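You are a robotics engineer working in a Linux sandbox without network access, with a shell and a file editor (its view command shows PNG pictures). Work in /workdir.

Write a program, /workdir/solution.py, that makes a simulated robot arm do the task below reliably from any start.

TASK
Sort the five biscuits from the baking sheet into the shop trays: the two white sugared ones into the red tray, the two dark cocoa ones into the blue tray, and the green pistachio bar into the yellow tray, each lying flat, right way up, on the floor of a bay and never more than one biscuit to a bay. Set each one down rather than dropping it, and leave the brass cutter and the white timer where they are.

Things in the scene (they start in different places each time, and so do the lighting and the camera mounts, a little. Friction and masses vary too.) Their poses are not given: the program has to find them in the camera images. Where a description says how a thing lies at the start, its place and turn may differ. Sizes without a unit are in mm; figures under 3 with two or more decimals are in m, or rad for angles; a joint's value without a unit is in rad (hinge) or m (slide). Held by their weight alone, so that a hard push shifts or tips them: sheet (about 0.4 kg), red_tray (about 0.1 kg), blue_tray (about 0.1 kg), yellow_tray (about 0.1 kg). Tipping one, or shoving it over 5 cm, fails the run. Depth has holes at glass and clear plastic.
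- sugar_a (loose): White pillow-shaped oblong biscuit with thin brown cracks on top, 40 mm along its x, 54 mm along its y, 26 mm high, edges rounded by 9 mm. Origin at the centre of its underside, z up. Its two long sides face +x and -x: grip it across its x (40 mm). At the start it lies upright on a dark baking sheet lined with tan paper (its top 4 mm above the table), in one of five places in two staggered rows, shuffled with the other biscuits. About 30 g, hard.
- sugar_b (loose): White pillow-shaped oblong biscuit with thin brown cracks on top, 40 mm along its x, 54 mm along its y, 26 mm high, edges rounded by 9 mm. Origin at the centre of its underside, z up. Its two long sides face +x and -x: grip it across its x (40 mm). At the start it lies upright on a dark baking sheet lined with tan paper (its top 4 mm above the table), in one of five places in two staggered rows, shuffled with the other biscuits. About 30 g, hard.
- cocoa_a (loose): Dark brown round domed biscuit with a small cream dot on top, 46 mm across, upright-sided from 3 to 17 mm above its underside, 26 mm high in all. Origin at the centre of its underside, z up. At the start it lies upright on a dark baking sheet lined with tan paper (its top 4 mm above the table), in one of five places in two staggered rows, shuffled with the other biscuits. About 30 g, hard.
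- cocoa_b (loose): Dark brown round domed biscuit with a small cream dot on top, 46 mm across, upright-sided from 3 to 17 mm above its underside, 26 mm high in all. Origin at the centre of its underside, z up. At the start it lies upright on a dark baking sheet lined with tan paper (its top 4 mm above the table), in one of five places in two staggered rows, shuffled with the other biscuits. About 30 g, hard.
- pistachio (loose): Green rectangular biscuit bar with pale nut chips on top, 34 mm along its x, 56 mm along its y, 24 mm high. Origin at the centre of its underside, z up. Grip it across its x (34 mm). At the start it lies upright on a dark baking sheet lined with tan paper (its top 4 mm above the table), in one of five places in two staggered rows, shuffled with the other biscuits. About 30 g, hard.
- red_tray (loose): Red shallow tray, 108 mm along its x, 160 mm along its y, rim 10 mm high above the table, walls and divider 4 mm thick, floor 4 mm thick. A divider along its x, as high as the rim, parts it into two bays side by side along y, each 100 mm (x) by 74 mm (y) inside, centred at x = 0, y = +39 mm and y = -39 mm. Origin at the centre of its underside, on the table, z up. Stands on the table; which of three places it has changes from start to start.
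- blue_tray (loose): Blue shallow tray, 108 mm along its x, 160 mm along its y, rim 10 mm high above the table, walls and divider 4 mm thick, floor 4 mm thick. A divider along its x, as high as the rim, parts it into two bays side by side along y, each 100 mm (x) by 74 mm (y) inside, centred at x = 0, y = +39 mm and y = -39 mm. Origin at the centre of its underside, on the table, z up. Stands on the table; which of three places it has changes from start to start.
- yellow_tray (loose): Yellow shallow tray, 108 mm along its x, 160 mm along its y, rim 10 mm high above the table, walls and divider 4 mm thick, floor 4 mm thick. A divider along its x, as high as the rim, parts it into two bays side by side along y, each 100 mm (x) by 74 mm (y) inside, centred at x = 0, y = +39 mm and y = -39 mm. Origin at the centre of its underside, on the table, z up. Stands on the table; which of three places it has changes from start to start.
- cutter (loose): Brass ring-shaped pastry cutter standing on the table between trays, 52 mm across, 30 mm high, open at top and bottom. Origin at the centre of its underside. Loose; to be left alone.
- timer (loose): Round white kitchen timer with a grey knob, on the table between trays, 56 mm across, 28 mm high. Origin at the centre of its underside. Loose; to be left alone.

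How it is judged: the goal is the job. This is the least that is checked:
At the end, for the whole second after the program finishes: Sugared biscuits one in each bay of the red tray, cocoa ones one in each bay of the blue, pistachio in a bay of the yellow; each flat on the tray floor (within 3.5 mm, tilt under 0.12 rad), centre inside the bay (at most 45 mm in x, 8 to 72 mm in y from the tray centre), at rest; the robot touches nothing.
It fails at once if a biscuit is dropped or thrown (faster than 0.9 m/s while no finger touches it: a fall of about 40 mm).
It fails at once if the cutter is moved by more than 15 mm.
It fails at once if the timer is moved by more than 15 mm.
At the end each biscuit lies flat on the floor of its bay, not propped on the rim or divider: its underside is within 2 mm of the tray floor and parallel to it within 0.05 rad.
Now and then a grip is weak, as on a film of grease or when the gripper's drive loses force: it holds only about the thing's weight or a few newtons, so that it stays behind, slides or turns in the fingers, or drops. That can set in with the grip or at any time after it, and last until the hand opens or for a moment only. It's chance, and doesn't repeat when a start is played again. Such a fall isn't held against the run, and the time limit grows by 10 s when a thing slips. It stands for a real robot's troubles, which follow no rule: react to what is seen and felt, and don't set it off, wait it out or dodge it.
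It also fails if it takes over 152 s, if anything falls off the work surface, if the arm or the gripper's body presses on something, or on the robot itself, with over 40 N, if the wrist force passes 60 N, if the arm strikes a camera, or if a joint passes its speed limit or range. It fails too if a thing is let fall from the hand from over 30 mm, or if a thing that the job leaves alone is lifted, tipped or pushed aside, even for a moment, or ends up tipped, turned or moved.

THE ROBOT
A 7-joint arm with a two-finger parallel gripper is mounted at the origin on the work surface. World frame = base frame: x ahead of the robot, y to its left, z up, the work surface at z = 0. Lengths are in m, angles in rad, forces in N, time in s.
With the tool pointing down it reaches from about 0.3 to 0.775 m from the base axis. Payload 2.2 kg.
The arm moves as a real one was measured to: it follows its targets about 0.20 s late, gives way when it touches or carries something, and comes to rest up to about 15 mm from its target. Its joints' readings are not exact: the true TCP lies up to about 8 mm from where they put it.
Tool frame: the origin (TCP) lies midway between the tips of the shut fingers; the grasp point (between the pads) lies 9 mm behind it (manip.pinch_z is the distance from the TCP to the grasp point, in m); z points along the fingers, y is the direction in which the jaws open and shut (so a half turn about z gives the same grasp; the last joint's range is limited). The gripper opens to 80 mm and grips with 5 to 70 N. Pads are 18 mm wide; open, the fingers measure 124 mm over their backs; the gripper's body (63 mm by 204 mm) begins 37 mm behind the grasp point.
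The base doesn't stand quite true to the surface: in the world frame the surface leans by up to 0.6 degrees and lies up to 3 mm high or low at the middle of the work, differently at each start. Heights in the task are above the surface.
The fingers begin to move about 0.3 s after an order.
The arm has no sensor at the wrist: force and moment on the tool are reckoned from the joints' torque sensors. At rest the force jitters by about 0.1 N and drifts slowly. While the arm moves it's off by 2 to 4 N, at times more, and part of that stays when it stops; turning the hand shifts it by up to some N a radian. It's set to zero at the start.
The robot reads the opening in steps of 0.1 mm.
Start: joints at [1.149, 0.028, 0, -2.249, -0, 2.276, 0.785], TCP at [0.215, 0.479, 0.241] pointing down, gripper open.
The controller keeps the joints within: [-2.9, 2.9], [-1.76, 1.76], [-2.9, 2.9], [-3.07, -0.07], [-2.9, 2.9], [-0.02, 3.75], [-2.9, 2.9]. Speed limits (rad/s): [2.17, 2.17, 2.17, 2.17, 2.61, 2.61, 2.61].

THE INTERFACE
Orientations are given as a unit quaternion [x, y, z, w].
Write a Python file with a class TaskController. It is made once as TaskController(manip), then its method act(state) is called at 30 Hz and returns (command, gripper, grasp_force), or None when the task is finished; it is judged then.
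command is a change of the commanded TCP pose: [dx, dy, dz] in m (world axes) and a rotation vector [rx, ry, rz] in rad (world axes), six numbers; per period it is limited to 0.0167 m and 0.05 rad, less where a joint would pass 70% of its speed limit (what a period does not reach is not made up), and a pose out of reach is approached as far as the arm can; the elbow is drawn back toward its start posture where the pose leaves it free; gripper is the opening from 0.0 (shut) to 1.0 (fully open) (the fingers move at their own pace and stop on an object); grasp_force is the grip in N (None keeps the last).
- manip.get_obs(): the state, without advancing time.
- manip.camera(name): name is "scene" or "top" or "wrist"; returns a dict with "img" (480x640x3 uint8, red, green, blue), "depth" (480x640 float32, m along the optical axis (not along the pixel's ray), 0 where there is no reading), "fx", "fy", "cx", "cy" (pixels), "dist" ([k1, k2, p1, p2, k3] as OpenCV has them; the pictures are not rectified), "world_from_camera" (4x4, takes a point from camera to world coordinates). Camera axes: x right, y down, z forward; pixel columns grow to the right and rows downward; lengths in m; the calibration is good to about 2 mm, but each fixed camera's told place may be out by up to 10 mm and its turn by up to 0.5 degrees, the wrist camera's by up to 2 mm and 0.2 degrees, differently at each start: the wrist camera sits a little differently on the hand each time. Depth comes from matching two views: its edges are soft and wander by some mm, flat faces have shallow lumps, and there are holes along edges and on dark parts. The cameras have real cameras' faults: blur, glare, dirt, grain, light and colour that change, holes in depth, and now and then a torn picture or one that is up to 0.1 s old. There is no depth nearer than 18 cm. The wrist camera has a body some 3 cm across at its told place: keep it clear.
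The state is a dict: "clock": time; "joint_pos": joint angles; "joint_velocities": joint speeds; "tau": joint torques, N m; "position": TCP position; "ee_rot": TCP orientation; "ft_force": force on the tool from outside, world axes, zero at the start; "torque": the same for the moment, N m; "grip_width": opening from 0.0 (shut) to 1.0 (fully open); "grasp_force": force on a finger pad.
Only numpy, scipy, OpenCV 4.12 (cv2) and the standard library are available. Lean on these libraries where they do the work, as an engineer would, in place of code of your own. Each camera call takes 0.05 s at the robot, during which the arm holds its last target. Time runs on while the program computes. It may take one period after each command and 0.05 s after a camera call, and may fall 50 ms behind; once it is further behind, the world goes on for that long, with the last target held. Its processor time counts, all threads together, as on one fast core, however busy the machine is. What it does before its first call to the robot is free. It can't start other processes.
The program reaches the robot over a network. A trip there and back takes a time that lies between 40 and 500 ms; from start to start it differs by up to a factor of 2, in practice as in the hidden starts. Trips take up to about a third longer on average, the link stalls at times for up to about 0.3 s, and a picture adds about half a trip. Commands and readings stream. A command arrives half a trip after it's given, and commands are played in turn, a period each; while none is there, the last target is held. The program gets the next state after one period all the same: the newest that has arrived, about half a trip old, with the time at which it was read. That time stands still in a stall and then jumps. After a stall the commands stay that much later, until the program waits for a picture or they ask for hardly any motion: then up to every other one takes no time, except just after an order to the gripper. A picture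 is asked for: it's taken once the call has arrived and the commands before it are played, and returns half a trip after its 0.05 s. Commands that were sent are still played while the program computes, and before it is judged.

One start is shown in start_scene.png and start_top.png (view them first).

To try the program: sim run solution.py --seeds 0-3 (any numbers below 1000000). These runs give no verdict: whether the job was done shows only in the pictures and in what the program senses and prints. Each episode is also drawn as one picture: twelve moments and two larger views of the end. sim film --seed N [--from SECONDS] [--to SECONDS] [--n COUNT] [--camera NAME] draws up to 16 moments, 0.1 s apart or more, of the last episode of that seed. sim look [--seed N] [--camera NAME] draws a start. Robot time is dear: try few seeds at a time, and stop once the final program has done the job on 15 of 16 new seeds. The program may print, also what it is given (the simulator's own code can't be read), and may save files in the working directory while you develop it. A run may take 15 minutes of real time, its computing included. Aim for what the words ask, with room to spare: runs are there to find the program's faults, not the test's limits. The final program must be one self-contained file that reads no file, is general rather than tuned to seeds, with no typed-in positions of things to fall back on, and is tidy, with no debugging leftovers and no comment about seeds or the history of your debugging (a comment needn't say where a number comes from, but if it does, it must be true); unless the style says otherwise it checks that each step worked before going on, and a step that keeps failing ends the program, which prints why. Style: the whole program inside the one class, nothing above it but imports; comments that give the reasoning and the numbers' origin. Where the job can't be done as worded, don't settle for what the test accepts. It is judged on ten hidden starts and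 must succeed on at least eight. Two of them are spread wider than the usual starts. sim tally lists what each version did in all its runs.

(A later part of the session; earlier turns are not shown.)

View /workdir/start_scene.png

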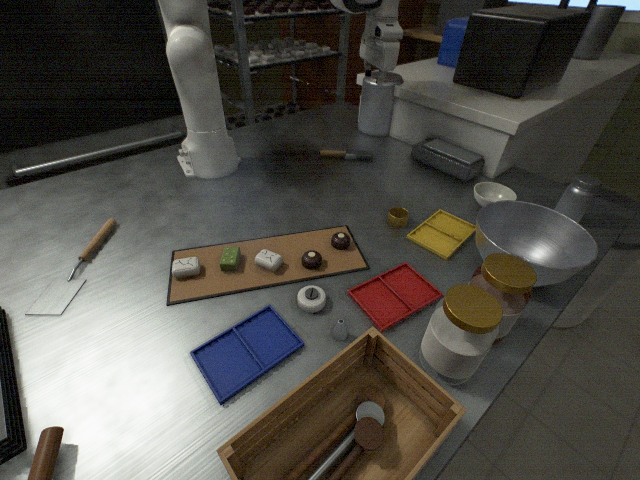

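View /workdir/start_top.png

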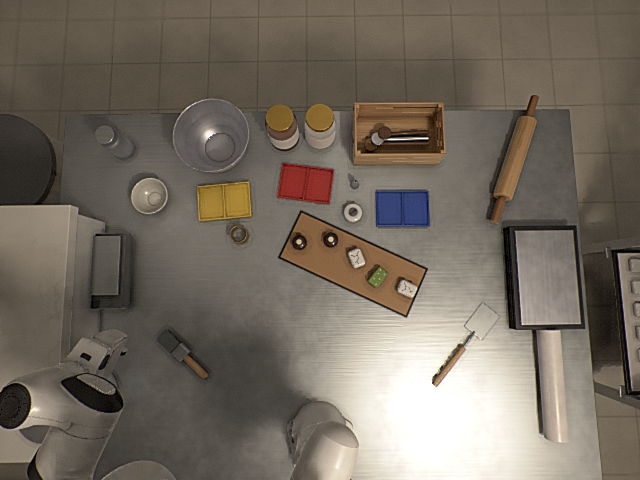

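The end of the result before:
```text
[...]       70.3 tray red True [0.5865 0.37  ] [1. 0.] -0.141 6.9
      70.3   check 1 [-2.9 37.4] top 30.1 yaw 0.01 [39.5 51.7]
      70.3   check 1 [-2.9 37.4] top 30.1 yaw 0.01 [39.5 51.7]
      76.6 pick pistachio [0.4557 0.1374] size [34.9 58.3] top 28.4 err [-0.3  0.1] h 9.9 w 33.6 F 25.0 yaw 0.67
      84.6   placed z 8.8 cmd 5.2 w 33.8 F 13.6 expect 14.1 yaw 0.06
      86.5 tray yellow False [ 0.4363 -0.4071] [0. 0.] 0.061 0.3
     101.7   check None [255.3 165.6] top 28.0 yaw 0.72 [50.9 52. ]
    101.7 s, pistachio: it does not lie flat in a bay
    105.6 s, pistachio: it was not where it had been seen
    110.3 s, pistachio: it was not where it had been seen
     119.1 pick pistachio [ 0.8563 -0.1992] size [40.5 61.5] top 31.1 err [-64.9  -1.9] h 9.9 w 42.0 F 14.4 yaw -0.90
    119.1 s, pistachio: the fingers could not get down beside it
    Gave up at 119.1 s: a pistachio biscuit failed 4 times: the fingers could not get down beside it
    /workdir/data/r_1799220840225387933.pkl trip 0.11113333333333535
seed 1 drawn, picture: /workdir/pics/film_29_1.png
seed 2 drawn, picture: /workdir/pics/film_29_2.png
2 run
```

```bash
cd /workdir; sim film --seed 2 --from 76 --to 87 --n 16; cat > lg.py <<'E'
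import pickle,sys,numpy as np
np.set_printoptions(precision=1,suppress=True,linewidth=200)
L,p=pickle.load(open(sys.argv[1],'rb'));a,b=float(sys.argv[2]),float(sys.argv[3]);st=int(sys.argv[4]) if len(sys.argv)>4 else 3
for r in L[(L[:,0]>a)&(L[:,0]<b)][::st]: print('%.2f'%r[0],r[1:4]*1000,'%.2f'%r[4],r[5:8]*1000,r[8:11],r[11:14])
E
python3 lg.py data/r_1799220840225387933.pkl 75.3 85.5;  python3 lg.py data/r_1799220840289378114.pkl 10.5 22.5 4
```

View /workdir/pics/film_29_2.png

```text
picture: /workdir/pics/part_0_2.png
75.31 [455.6 137.7  15.8] 0.67 [454.7 137.1  19.9] [-1.5 -0.4  0.5] [58.  0. 58.]
75.41 [455.6 137.7  15.8] 0.67 [454.7 137.1  19.9] [-1.5 -0.4  0.5] [58.  0. 58.]
75.51 [455.6 137.7  15.8] 0.67 [454.8 137.2  19.6] [-1.7 -0.5  0.5] [58.  0. 58.]
75.60 [455.6 137.7  15.8] 0.67 [455.  137.2  19. ] [-2.2 -0.1  0.6] [58.  0. 58.]
75.70 [455.6 137.7  15.8] 0.67 [455.2 137.3  18.3] [-2.  -0.5  0.8] [58.  0. 58.]
75.81 [455.6 137.7  15.8] 0.67 [455.3 137.3  17.9] [-2.1 -0.8  1. ] [58.  0.  0.]
75.90 [455.6 137.7  15.8] 0.67 [455.4 137.3  17.8] [-2.  -0.9  1.1] [58.  0.  0.]
76.00 [455.6 137.7  15.8] 0.67 [455.4 137.4  17.8] [-2.  -1.1  1.2] [58.  0.  0.]
76.11 [455.6 137.7  15.8] 0.67 [455.5 137.4  17.8] [-2.1 -1.1  1.2] [58.  0.  0.]
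76.21 [455.6 137.7  15.8] 0.67 [455.5 137.4  17.8] [-2.  -1.   1.3] [57.3  0.   0. ]
76.30 [455.6 137.7  15.8] 0.67 [455.5 137.4  17.8] [-2.1 -1.   1.3] [50.3  0.   0. ]
76.41 [455.6 137.7  15.8] 0.67 [455.5 137.4  17.8] [-1.9 -1.1  1.3] [39.9  0.   0. ]
76.50 [455.6 137.7  15.8] 0.67 [455.5 137.4  17.8] [-2.1 -1.1  1.2] [33.6 25.   0. ]
76.61 [455.6 137.7  16.1] 0.67 [455.5 137.4  17.8] [-2.1 -1.1  1.4] [33.6 25.   0. ]
76.71 [455.6 137.7  25.6] 0.67 [455.5 137.4  17.8] [-2.1 -1.1  1.3] [33.6 25.   0. ]
76.81 [455.6 137.7  44.1] 0.67 [455.5 137.5  17.9] [-2.2 -1.   1.2] [33.6 13.9  0. ]
76.91 [455.6 137.7  61.3] 0.67 [455.7 137.5  18. ] [-2.3 -1.1  0.4] [33.6 13.6  0. ]
77.01 [455.6 137.7  66.2] 0.67 [457.4 138.1  19.8] [-2.2 -1.1 -1.2] [33.6 13.6  0. ]
77.11 [455.5 134.5  66.2] 0.67 [460.2 138.9  27.7] [-2.4 -1.7 -2.5] [33.6 13.6  0. ]
77.20 [454.8 116.8  66.2] 0.65 [463.1 139.9  40.1] [-0.2 -1.9 -0.8] [33.6 13.6  0. ]
77.31 [453.5  88.1  66.2] 0.61 [466.5 141.   54.1] [ 0.1 -2.4 -0.2] [33.6 13.6  0. ]
77.41 [452.2  58.4  66.2] 0.58 [467.1 140.1  60.9] [0.2 0.3 0.4] [33.6 13.6  0. ]
77.51 [451.   28.6  66.2] 0.54 [465.5 129.4  61.7] [-0.1  1.8  1.2] [33.6 13.6  0. ]
77.61 [449.7  -1.2  66.2] 0.51 [463.7 105.   59.9] [ 0.7  0.4 -0.1] [33.6 13.6  0. ]
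77.71 [448.4 -30.9  66.2] 0.47 [462.7  72.2  58.4] [-0.7 -0.6 -0.8] [33.6 13.6  0. ]
77.81 [447.1 -60.7  66.2] 0.43 [461.8  37.8  58.1] [-0.4  0.1 -0.5] [33.6 13.6  0. ]
77.91 [445.8 -90.4  66.2] 0.40 [460.2   5.2  58.6] [-0.8 -0.8 -0.3] [33.6 13.6  0. ]
78.01 [ 444.6 -120.2   66.2] 0.36 [458.1 -25.2  59.3] [-0.5 -1.  -2.7] [33.6 13.6  0. ]
78.11 [ 443.3 -149.9   66.2] 0.33 [455.7 -54.4  59.9] [-1.  -1.2 -2.2] [33.6 13.6  0. ]
78.21 [ 442.  -179.7   66.2] 0.29 [451.6 -83.1  60.3] [ 0.1 -2.2 -1.5] [33.6 13.6  0. ]
78.31 [ 440.7 -209.4   66.2] 0.25 [ 447.6 -111.8   61.5] [-0.1 -3.4 -1.5] [33.6 13.6  0. ]
78.41 [ 439.4 -239.2   66.2] 0.22 [ 444.9 -140.7   64.4] [ 0.2 -1.6 -1.4] [33.6 13.6  0. ]
78.51 [ 438.2 -269.    66.2] 0.18 [ 442.8 -169.8   67.2] [-0.2 -1.3 -2.1] [33.6 13.6  0. ]
78.60 [ 436.9 -298.7   66.2] 0.15 [ 440.8 -196.3   68.9] [-1.6 -2.1 -1.3] [33.6 13.6  0. ]
78.71 [ 435.6 -328.5   66.2] 0.11 [ 438.7 -227.5   70. ] [-1.5 -0.2 -1.1] [33.6 13.6  0. ]
78.81 [ 434.5 -355.    66.2] 0.08 [ 436.9 -256.5   70.5] [-1.   0.5 -0.8] [33.6 13.6  0. ]
78.91 [ 433.9 -367.1   66.2] 0.06 [ 435.2 -285.5   70.8] [ 0.6  0.1 -0.2] [33.6 13.6  0. ]
79.00 [ 433.9 -368.1   65.6] 0.06 [ 433.7 -312.    71.1] [-0.5 -0.5 -0.4] [33.6 13.6  0. ]
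79.11 [ 433.9 -368.1   54.8] 0.06 [ 431.9 -340.9   71. ] [-2.6 -2.3  0.2] [33.6 13.6  0. ]
79.21 [ 433.9 -368.1   41. ] 0.06 [ 430.3 -359.4   69.9] [-2.1 -1.8 -0.4] [33.6 13.6  0. ]
79.31 [ 433.9 -368.1   34.1] 0.06 [ 430.2 -367.    67.2] [-1.4 -1.6  0.1] [33.6 13.6  0. ]
79.41 [ 433.9 -368.1   34.1] 0.06 [ 431.1 -365.7   60.3] [-1.7 -1.4  0.7] [33.6 13.6  0. ]
79.51 [ 433.9 -368.1   34.1] 0.06 [ 432.  -361.9   49.8] [-0.7 -0.5 -1. ] [33.6 13.6  0. ]
79.61 [ 433.9 -368.1   34.1] 0.06 [ 432.4 -359.7   39.7] [-2.2 -0.2 -0.8] [33.6 13.6  0. ]
79.71 [ 433.9 -368.1   34.1] 0.06 [ 432.7 -359.4   33.9] [-1.2 -0.8 -1.3] [33.6 13.6  0. ]
79.80 [ 433.9 -368.1   34.1] 0.06 [ 433.1 -360.    32.3] [-1.5 -1.2 -0.6] [33.6 13.6  0. ]
79.91 [ 433.9 -368.1   34.1] 0.06 [ 433.9 -361.1   32.8] [-1.8 -1.5 -0.8] [33.6 13.6  0. ]
80.01 [ 433.9 -368.1   34.1] 0.06 [ 434.6 -361.7   33.3] [-1.6 -1.  -0.9] [33.6 13.6  0. ]
80.10 [ 433.8 -368.7   34.2] 0.06 [ 434.9 -361.7   33.3] [-1.8 -0.8 -1. ] [33.6 13.6  0. ]
80.21 [ 433.  -374.    34.9] 0.06 [ 435.2 -361.5   33.2] [-2.2 -0.8 -1. ] [33.6 13.6  0. ]
80.31 [ 432.9 -374.6   35. ] 0.06 [ 435.3 -361.2   33.1] [-2.  -1.2 -1. ] [33.6 13.6  0. ]
80.41 [ 432.9 -374.6   35. ] 0.06 [ 435.4 -361.8   33.2] [-1.4 -0.8 -1.1] [33.6 13.6  0. ]
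80.51 [ 432.9 -374.6   35. ] 0.06 [ 435.1 -364.5   34.1] [-0.8 -1.2 -1.1] [33.6 13.6  0. ]
80.60 [ 432.9 -374.6   35. ] 0.06 [ 434.6 -366.8   34.7] [-1.1 -0.8 -0.9] [33.6 13.6  0. ]
80.71 [ 432.9 -374.6   35. ] 0.06 [ 434.1 -368.2   34.9] [-1.2 -0.5 -1.5] [33.6 13.6  0. ]
80.81 [ 432.9 -374.6   34. ] 0.06 [ 434.  -368.2   34.8] [-1.1 -0.3 -1.5] [33.6 13.6  0. ]
80.90 [ 432.8 -374.5   31. ] 0.06 [ 434.2 -368.    34.7] [-1.1 -0.6 -1.6] [33.6 13.6  0. ]
81.01 [ 432.8 -374.5   28. ] 0.06 [ 434.3 -367.7   34.6] [-1.3 -0.8 -1.6] [33.6 13.6  0. ]
81.11 [ 432.8 -374.5   25.1] 0.06 [ 434.3 -367.5   34.3] [-1.4 -1.1 -1.1] [33.6 13.6  0. ]
81.21 [ 432.8 -374.5   22.1] 0.06 [ 433.8 -367.1   33.1] [-1.1 -1.8 -0.7] [33.6 13.6  0. ]
81.30 [ 432.8 -374.5   19.1] 0.06 [ 433.4 -366.9   31.1] [-1.2 -1.7 -1. ] [33.6 13.6  0. ]
81.40 [ 432.8 -374.5   16.2] 0.06 [ 433.  -366.8   28.2] [-1.3 -1.8 -1.1] [33.6 13.6  0. ]
81.51 [ 432.8 -374.4   13.2] 0.06 [ 432.8 -366.7   24.7] [-1.  -1.7 -0.9] [33.6 13.6  0. ]
81.61 [ 432.8 -374.4   11.2] 0.06 [ 432.8 -366.6   21.5] [-0.5 -1.5 -1.8] [33.6 13.6  0. ]
81.71 [ 432.8 -374.4   11.2] 0.06 [ 432.7 -366.6   18.5] [-0.7 -1.8 -1.2] [33.6 13.6  0. ]
81.81 [ 432.8 -374.4   11.2] 0.06 [ 432.8 -366.6   15.6] [-0.4 -2.3 -0.9] [33.6 13.6  0. ]
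81.91 [ 432.8 -374.4   11.2] 0.06 [ 433.  -366.7   13.7] [-1.2 -1.9  0.5] [33.8 13.6  0. ]
82.01 [ 432.8 -374.4   11.2] 0.06 [ 433.4 -366.9   13.5] [-0.9 -2.3 -0.6] [33.8 13.6  0. ]
82.11 [ 432.8 -374.4   10.5] 0.06 [ 433.5 -367.1   13.5] [-1.1 -2.2 -0.4] [33.8 13.6  0. ]
82.21 [ 432.8 -374.4    8.4] 0.06 [ 433.5 -367.2   13.5] [-1.2 -2.1 -0.5] [33.8 13.6  0. ]
82.31 [ 432.8 -374.4    8.2] 0.06 [ 433.6 -367.2   13.5] [-1.3 -2.1 -0.3] [33.8 13.6  0. ]
82.41 [ 432.8 -374.4    8.2] 0.06 [ 433.6 -367.3   13.4] [-1.3 -2.   0.5] [33.8 13.6  0. ]
82.51 [ 432.8 -374.4    8.2] 0.06 [ 433.7 -367.3   13. ] [-1.4 -2.1  0.4] [33.8 13.6  0. ]
82.61 [ 432.8 -374.4    8.2] 0.06 [ 433.8 -367.2   12.4] [-1.  -2.5  0.3] [33.8 13.6  0. ]
82.71 [ 432.8 -374.4    8. ] 0.06 [ 433.8 -367.2   12. ] [-1.1 -2.6  0.4] [33.8 13.6  0. ]
82.81 [ 432.8 -374.4    6. ] 0.06 [ 433.9 -367.2   11.8] [-1.  -2.7  0.2] [33.8 13.6  0. ]
82.91 [ 432.8 -374.4    5.2] 0.06 [ 433.9 -367.2   11.8] [-1.1 -2.5  0.2] [33.8 13.6  0. ]
83.01 [ 432.8 -374.4    5.2] 0.06 [ 433.9 -367.2   11.7] [-1.  -2.6  0.3] [33.8 13.6  0. ]
83.11 [ 432.8 -374.4    5.2] 0.06 [ 433.9 -367.2   10.9] [-1.5 -2.5  0.3] [33.8 13.6  0. ]
83.21 [ 432.8 -374.4    5.2] 0.06 [ 433.9 -367.1    9.8] [-1.6 -1.8  0.1] [33.8 13.6  0. ]
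83.31 [ 432.8 -374.4    5.2] 0.06 [ 433.9 -367.1    9.1] [-1.5 -1.6 -0.3] [33.8 13.6  0. ]
83.41 [ 432.8 -374.4    5.2] 0.06 [ 434.  -367.1    8.8] [-1.6 -1.5 -0.2] [33.8 13.6 46. ]
83.51 [ 432.8 -374.4    5.2] 0.06 [ 434.  -367.1    8.7] [-1.6 -1.5 -0.3] [33.8 13.6 46. ]
83.61 [ 432.8 -374.4    5.2] 0.06 [ 434.  -367.2    8.7] [-1.7 -1.4 -0.3] [33.8 13.6 46. ]
83.71 [ 432.8 -374.4    5.2] 0.06 [ 434.  -367.2    8.7] [-1.7 -1.4 -0.4] [33.8 13.6 46. ]
83.81 [ 432.8 -374.4    5.2] 0.06 [ 434.  -367.2    8.7] [-1.9 -1.3 -0.2] [33.8 13.6 46. ]
83.91 [ 432.8 -374.4    5.2] 0.06 [ 433.8 -367.2    8.4] [-1.5 -1.9 -1.3] [39.1  0.  46. ]
84.00 [ 432.8 -374.4    5.2] 0.06 [ 433.6 -367.2    7.8] [-1.1 -1.9 -1. ] [44.8  0.2 46. ]
84.11 [ 432.8 -374.4    5.2] 0.06 [ 433.6 -367.2    7.6] [-1.4 -1.7 -0.7] [45.8  6.1 46. ]
84.21 [ 432.8 -374.4   10. ] 0.06 [ 433.6 -367.2    7.6] [-1.6 -1.7 -0.3] [45.8  7.  46. ]
84.31 [ 432.8 -374.4   26.5] 0.06 [ 433.6 -367.2    7.6] [-1.6 -1.7 -0.3] [45.8  7.  46. ]
84.41 [ 432.8 -374.4   44.7] 0.06 [ 433.7 -367.3    7.6] [-1.6 -1.9 -1.6] [45.8  7.  46. ]
84.51 [ 432.8 -374.4   61.2] 0.06 [ 434.2 -367.8    8.2] [-1.7 -1.6 -3.4] [45.8  6.9 46. ]
84.61 [ 432.8 -374.4   66. ] 0.06 [ 436.3 -369.7   12.8] [-1.6 -1.9 -4.9] [45.8  6.9 46. ]
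84.71 [ 432.8 -374.4   70.8] 0.06 [ 438.9 -371.6   24.2] [-1.6 -1.6 -5. ] [45.8  6.9 46. ]
84.81 [ 432.8 -374.4   87.6] 0.06 [ 441.8 -373.6   40.4] [-1.2 -1.1 -4.4] [45.8  6.9 46. ]
84.90 [ 432.8 -374.4  106.1] 0.06 [ 443.9 -375.1   53.3] [-0.5 -1.8 -3.4] [45.8  6.9 46. ]
85.01 [ 432.8 -374.4  124.6] 0.06 [ 444.6 -375.8   63.5] [ 0.  -1.5 -3.8] [45.8  6.9 46. ]
85.11 [ 432.8 -374.4  138.3] 0.06 [ 444.7 -375.9   73.6] [ 0.2 -2.5 -3.6] [45.8  6.9 46. ]
85.21 [ 432.8 -374.4  140.1] 0.06 [ 445.2 -376.2   87.9] [-1.6 -0.8 -3.9] [45.8  6.9 46. ]
85.31 [ 432.9 -373.7  143.7] 0.06 [ 445.8 -376.4  105.9] [-1.1 -0.6 -3. ] [45.8  6.9 46. ]
85.41 [ 433.3 -371.3  155. ] 0.06 [ 446.3 -376.7  123.2] [-1.2 -2.8 -1.4] [45.8  6.9 46. ]
10.53 [539.   94.1 240. ] 0.02 [535.6  94.6 237.4] [-6.1  0.6  0.7] [80.  0. 80.]
10.66 [538.7  90.1 238.4] 0.01 [535.6  94.4 237.4] [-5.9  0.6  0.6] [80.  0. 80.]
10.79 [536.5  66.  228.4] -0.10 [535.7  94.2 237.4] [-5.8  0.6  0.7] [80.  0. 80.]
10.93 [532.7  25.5 211.6] -0.27 [536.   91.7 237. ] [-5.7  1.8 -0. ] [80.  0. 80.]
11.06 [528.8 -16.7 194.1] -0.46 [536.2  76.3 232.6] [-4.8  4.3  0.8] [80.  0. 80.]
11.19 [525.3 -54.9 178.2] -0.62 [534.4  41.7 220. ] [-5.6  2.6  1.7] [80.  0. 80.]
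11.32 [523.7 -73.  170.7] -0.70 [530.9  -4.  202. ] [-6.3  3.1  0.3] [80.  0. 80.]
11.46 [523.5 -74.6 170. ] -0.71 [525.7 -47.7 184.3] [-6.8  1.3  0.8] [80.  0. 80.]
11.59 [523.5 -74.6 170. ] -0.71 [521.6 -74.9 172.2] [-7.1  2.2 -0.3] [80.  0. 80.]
11.72 [523.5 -74.6 170. ] -0.71 [521.  -80.7 168.2] [-7.3  2.9 -0.8] [80.  0. 80.]
11.86 [523.5 -74.6 170. ] -0.71 [521.5 -79.1 168.3] [-7.7  2.2 -0.6] [80.  0. 80.]
11.99 [523.5 -74.6 170. ] -0.71 [521.8 -78.  168.3] [-7.4  1.8 -0.8] [80.  0. 80.]
12.31 [523.4 -74.5 160.3] -0.71 [522.  -77.2 168.3] [-7.5  1.6 -0.6] [80.  0. 58.]
12.44 [523.  -74.2 129.7] -0.70 [522.  -77.1 168.3] [-7.6  1.4 -0.3] [80.  0. 58.]
12.57 [522.6 -73.8  97.4] -0.69 [522.4 -76.8 165.5] [-7.7  2.4  2.2] [80.  0. 58.]
12.71 [522.2 -73.4  65.1] -0.68 [521.4 -75.6 147.5] [-8.1  3.3  2.7] [72.3  0.  58. ]
12.84 [522.  -73.1  42.5] -0.68 [519.2 -73.9 116.2] [-7.   3.3  1.2] [60.4  0.  58. ]
12.97 [521.9 -73.1  40.9] -0.67 [517.2 -72.6  81.5] [-6.3  3.2  1.1] [58.2  0.  58. ]
13.11 [521.9 -73.1  40.9] -0.67 [513.2 -71.8  51.4] [-7.6  3.3 -0.6] [58.  0. 58.]
13.24 [521.9 -73.1  40.9] -0.67 [512.2 -71.8  37.5] [-8.2  3.2  0.2] [58.  0. 58.]
13.38 [521.9 -73.1  40.9] -0.67 [514.6 -72.3  37. ] [-7.7  3.3  1.2] [58.  0. 58.]
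13.51 [521.9 -73.1  40.9] -0.67 [517.1 -72.6  38.5] [-7.7  3.8  1.8] [58.  0. 58.]
13.64 [522.5 -73.1  41.2] -0.67 [517.7 -72.6  38.8] [-7.7  3.6  1. ] [58.  0. 58.]
13.78 [526.2 -73.6  43.1] -0.67 [517.7 -72.5  38.8] [-7.7  3.7  0.8] [58.  0. 58.]
13.91 [526.2 -73.6  43.1] -0.67 [518.2 -72.5  39.1] [-8.2  3.7  0.3] [58.  0. 58.]
14.04 [526.2 -73.6  43.1] -0.67 [521.  -72.8  40.6] [-7.8  3.7  0.7] [58.  0. 58.]
14.18 [526.2 -73.6  43.1] -0.67 [522.3 -72.9  41.4] [-7.9  4.   0.7] [58.  0. 58.]
14.31 [526.  -73.6  35.7] -0.67 [522.4 -72.9  41.5] [-7.8  4.1  0.6] [58.  0. 58.]
14.44 [525.9 -73.7  25.9] -0.67 [522.4 -72.9  41.5] [-8.1  4.   0.5] [58.  0. 58.]
14.57 [525.7 -73.7  18.6] -0.67 [521.5 -72.7  39.7] [-7.2  4.3  1.3] [58.  0. 58.]
14.71 [525.7 -73.7  18.6] -0.67 [519.6 -72.4  33.3] [-6.6  4.5  2. ] [58.  0. 58.]
14.84 [525.7 -73.7  18.6] -0.67 [518.3 -72.4  24.6] [-6.9  4.7  1.1] [58.  0. 58.]
14.97 [525.7 -73.7  18.6] -0.67 [518.2 -72.4  19.6] [-7.7  4.5  1.1] [58.  0. 58.]
15.11 [525.7 -73.7  18.6] -0.67 [519.1 -72.5  18.8] [-8.   3.5  1.4] [58.  0. 58.]
15.24 [525.7 -73.7  18.6] -0.67 [519.9 -72.6  19.3] [-8.   3.9  0.8] [58.  0. 58.]
15.38 [527.6 -74.2  16.2] -0.67 [520.2 -72.6  19.4] [-8.2  3.7  0.6] [58.  0. 58.]
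15.51 [527.6 -74.2  16.2] -0.67 [520.2 -72.6  19.4] [-8.2  3.8  0.5] [58.  0. 58.]
15.64 [527.6 -74.2  16.2] -0.67 [520.9 -72.7  19.1] [-8.6  3.5  0.2] [58.  0. 58.]
15.78 [527.6 -74.2  16.2] -0.67 [521.4 -72.9  18.3] [-8.7  3.8  0.1] [58.  0. 58.]
15.91 [527.6 -74.2  16.2] -0.67 [521.5 -72.9  17.9] [-9.1  4.   0.1] [58.  0.  0.]
16.04 [527.6 -74.2  16.2] -0.67 [521.6 -72.9  17.8] [-9.3  3.7  0.3] [58.  0.  0.]
16.18 [527.6 -74.2  16.2] -0.67 [521.7 -72.9  17.8] [-9.3  3.6  0.3] [58.  0.  0.]
16.31 [527.6 -74.2  16.2] -0.67 [521.7 -72.9  17.8] [-9.3  3.7  0.4] [51.1  0.   0. ]
16.44 [527.6 -74.2  16.2] -0.67 [521.7 -72.8  17.8] [-9.3  3.6  0.4] [38.3  0.   0. ]
16.57 [527.6 -74.2  16.2] -0.67 [521.8 -72.9  17.9] [-9.3  3.6  0.5] [33.6 25.   0. ]
16.71 [527.6 -74.2  25.4] -0.67 [521.8 -72.9  17.9] [-9.5  3.7  0.4] [33.6 25.   0. ]
16.84 [527.6 -74.2  49. ] -0.67 [521.8 -72.9  17.9] [-9.5  3.7  0.2] [33.6 25.   0. ]
16.98 [527.6 -74.2  68.2] -0.67 [523.5 -73.1  19.2] [-10.1   3.4  -1. ] [33.6 25.   0. ]
17.11 [527.4 -75.2  69.9] -0.67 [527.5 -73.5  29.3] [-8.9  3.7 -1.8] [33.6 25.   0. ]
17.24 [523.  -94.5  69.9] -0.60 [531.8 -73.9  48.7] [-8.5  4.6 -0.3] [33.6 25.   0. ]
17.38 [ 514.5 -132.    69.9] -0.46 [534.5 -74.8  63.3] [-6.8  4.2 -0.8] [33.6 25.   0. ]
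17.51 [ 505.8 -170.5   69.9] -0.32 [532.  -84.7  66.5] [-6.5  5.2 -0.5] [33.6 25.   0. ]
17.64 [ 497.1 -209.    69.9] -0.18 [ 523.9 -115.2   65.1] [-7.4  5.1 -0.9] [33.6 25.   0. ]
17.77 [ 488.6 -246.5   69.9] -0.04 [ 512.4 -158.5   65. ] [-6.8  4.5  0.4] [33.6 25.   0. ]
17.91 [ 484.2 -265.8   69.9] 0.03 [ 498.4 -200.6   65.7] [-6.5  1.9 -0.4] [33.6 25.   0. ]
18.04 [ 484.  -266.8   67. ] 0.04 [ 486.5 -237.7   68.4] [-6.4  1.5 -0.8] [33.6 25.   0. ]
18.18 [ 484.  -266.8   49.3] 0.04 [ 478.8 -263.9   70.6] [-5.3 -1.6  0.7] [33.6 25.   0. ]
18.31 [ 484.  -266.8   37.9] 0.04 [ 477.1 -270.7   69.2] [-5.  -2.1  1.5] [33.6 25.   0. ]
18.44 [ 484.  -266.8   37.9] 0.04 [ 477.  -265.8   59.6] [-6.5 -0.7  1.7] [33.6 25.   0. ]
18.57 [ 484.  -266.8   37.9] 0.04 [ 476.8 -262.3   45.6] [-5.6 -0.2 -0.6] [33.6 25.   0. ]
18.71 [ 484.  -266.8   37.9] 0.04 [ 477.1 -261.7   37.7] [-4.8 -0.5 -0.1] [33.6 25.   0. ]
18.84 [ 484.  -266.8   37.9] 0.04 [ 478.3 -262.3   36.6] [-4.8 -0.6 -0.1] [33.6 25.   0. ]
18.98 [ 484.  -266.8   37.9] 0.04 [ 479.5 -263.    37.4] [-4.8 -1.1  0. ] [33.6 25.   0. ]
19.11 [ 485.4 -268.    37.9] 0.04 [ 479.9 -263.1   37.7] [-5.  -1.5 -0.3] [33.6 25.   0. ]
19.24 [ 488.2 -270.5   38. ] 0.04 [ 480.  -262.9   37.7] [-5.  -1.4 -0.1] [33.6 25.   0. ]
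19.38 [ 488.2 -270.5   38. ] 0.04 [ 480.8 -263.3   38.2] [-4.7 -1.1 -0.7] [33.6 25.   0. ]
19.51 [ 488.2 -270.5   38. ] 0.04 [ 483.3 -265.2   39.3] [-4.7 -1.7 -0.5] [33.6 25.   0. ]
19.64 [ 488.2 -270.5   38. ] 0.04 [ 484.2 -266.4   39.4] [-5.1 -1.6 -0.6] [33.6 25.   0. ]
19.77 [ 488.1 -270.5   36.1] 0.04 [ 484.2 -266.6   39. ] [-5.3 -1.7 -0.7] [33.6 25.   0. ]
19.91 [ 488.1 -270.6   32.2] 0.04 [ 484.2 -266.5   38.8] [-5.2 -1.8 -0.6] [33.6 25.   0. ]
20.04 [ 488.1 -270.6   28.3] 0.04 [ 484.  -266.4   38.1] [-5.3 -2.  -0.3] [33.6 25.   0. ]
20.18 [ 488.  -270.7   24.4] 0.04 [ 483.3 -266.1   35.5] [-5.1 -1.7 -0. ] [33.6 25.   0. ]
20.31 [ 488.  -270.7   20.5] 0.04 [ 482.7 -266.    31.9] [-5.1 -1.6 -0.9] [33.6 25.   0. ]
20.44 [ 488.  -270.8   16.6] 0.04 [ 482.5 -266.    27.8] [-4.6 -1.1 -1. ] [33.6 25.   0. ]
20.57 [ 487.9 -270.8   13.7] 0.04 [ 482.4 -266.1   23.7] [-4.5 -1.7 -0.3] [33.6 25.   0. ]
20.71 [ 487.9 -270.8   13.7] 0.04 [ 482.4 -266.1   19.8] [-5.  -2.3  1. ] [33.6 25.   0. ]
20.84 [ 487.9 -270.8   13.7] 0.04 [ 483.3 -266.6   18.9] [-6.1 -2.   4.7] [33.6 25.  46. ]
20.98 [ 487.9 -270.8   13.7] 0.04 [ 483.6 -266.9   19. ] [-5.7 -1.9  2.8] [33.6 25.  46. ]
21.11 [ 487.9 -270.8   13.7] 0.04 [ 483.6 -266.9   19. ] [-5.8 -2.   3. ] [33.6 25.  46. ]
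21.24 [ 487.9 -270.8   13.7] 0.04 [ 483.4 -266.8   18.1] [-5.  -2.2  0.8] [40.5  0.  46. ]
21.38 [ 487.9 -270.8   13.7] 0.04 [ 482.9 -266.7   16.3] [-5.3 -2.   0.9] [45.7  0.  46. ]
21.51 [ 487.9 -270.8   15.5] 0.04 [ 482.8 -266.8   15.4] [-5.4 -1.6  1.1] [46.  0. 46.]
21.64 [ 487.9 -270.8   36.6] 0.04 [ 483.  -266.9   15.3] [-5.2 -1.6  1.4] [46.  0. 46.]
21.77 [ 487.9 -270.8   60.9] 0.04 [ 483.6 -267.3   15.7] [-5.  -1.3  0.8] [46.  0. 46.]
21.91 [ 487.9 -270.8   66.3] 0.04 [ 487.  -269.3   21.6] [-6.3 -0.8 -1. ] [46.  0. 46.]
22.04 [ 487.9 -270.8   81.4] 0.04 [ 490.7 -271.9   39. ] [-5.4 -0.5 -1.4] [46.  0. 46.]
22.18 [ 487.9 -270.8  106.1] 0.04 [ 493.8 -274.    57.2] [-5.2  0.4 -0.6] [46.  0. 46.]
22.31 [ 487.9 -270.8  130.4] 0.04 [ 494.8 -274.7   70. ] [-4.9 -0.1 -1.2] [46.  0. 46.]
22.44 [ 487.9 -270.8  140. ] 0.04 [ 495.3 -275.3   87.8] [-5.5  0.1 -1. ] [46.  0. 46.]
```

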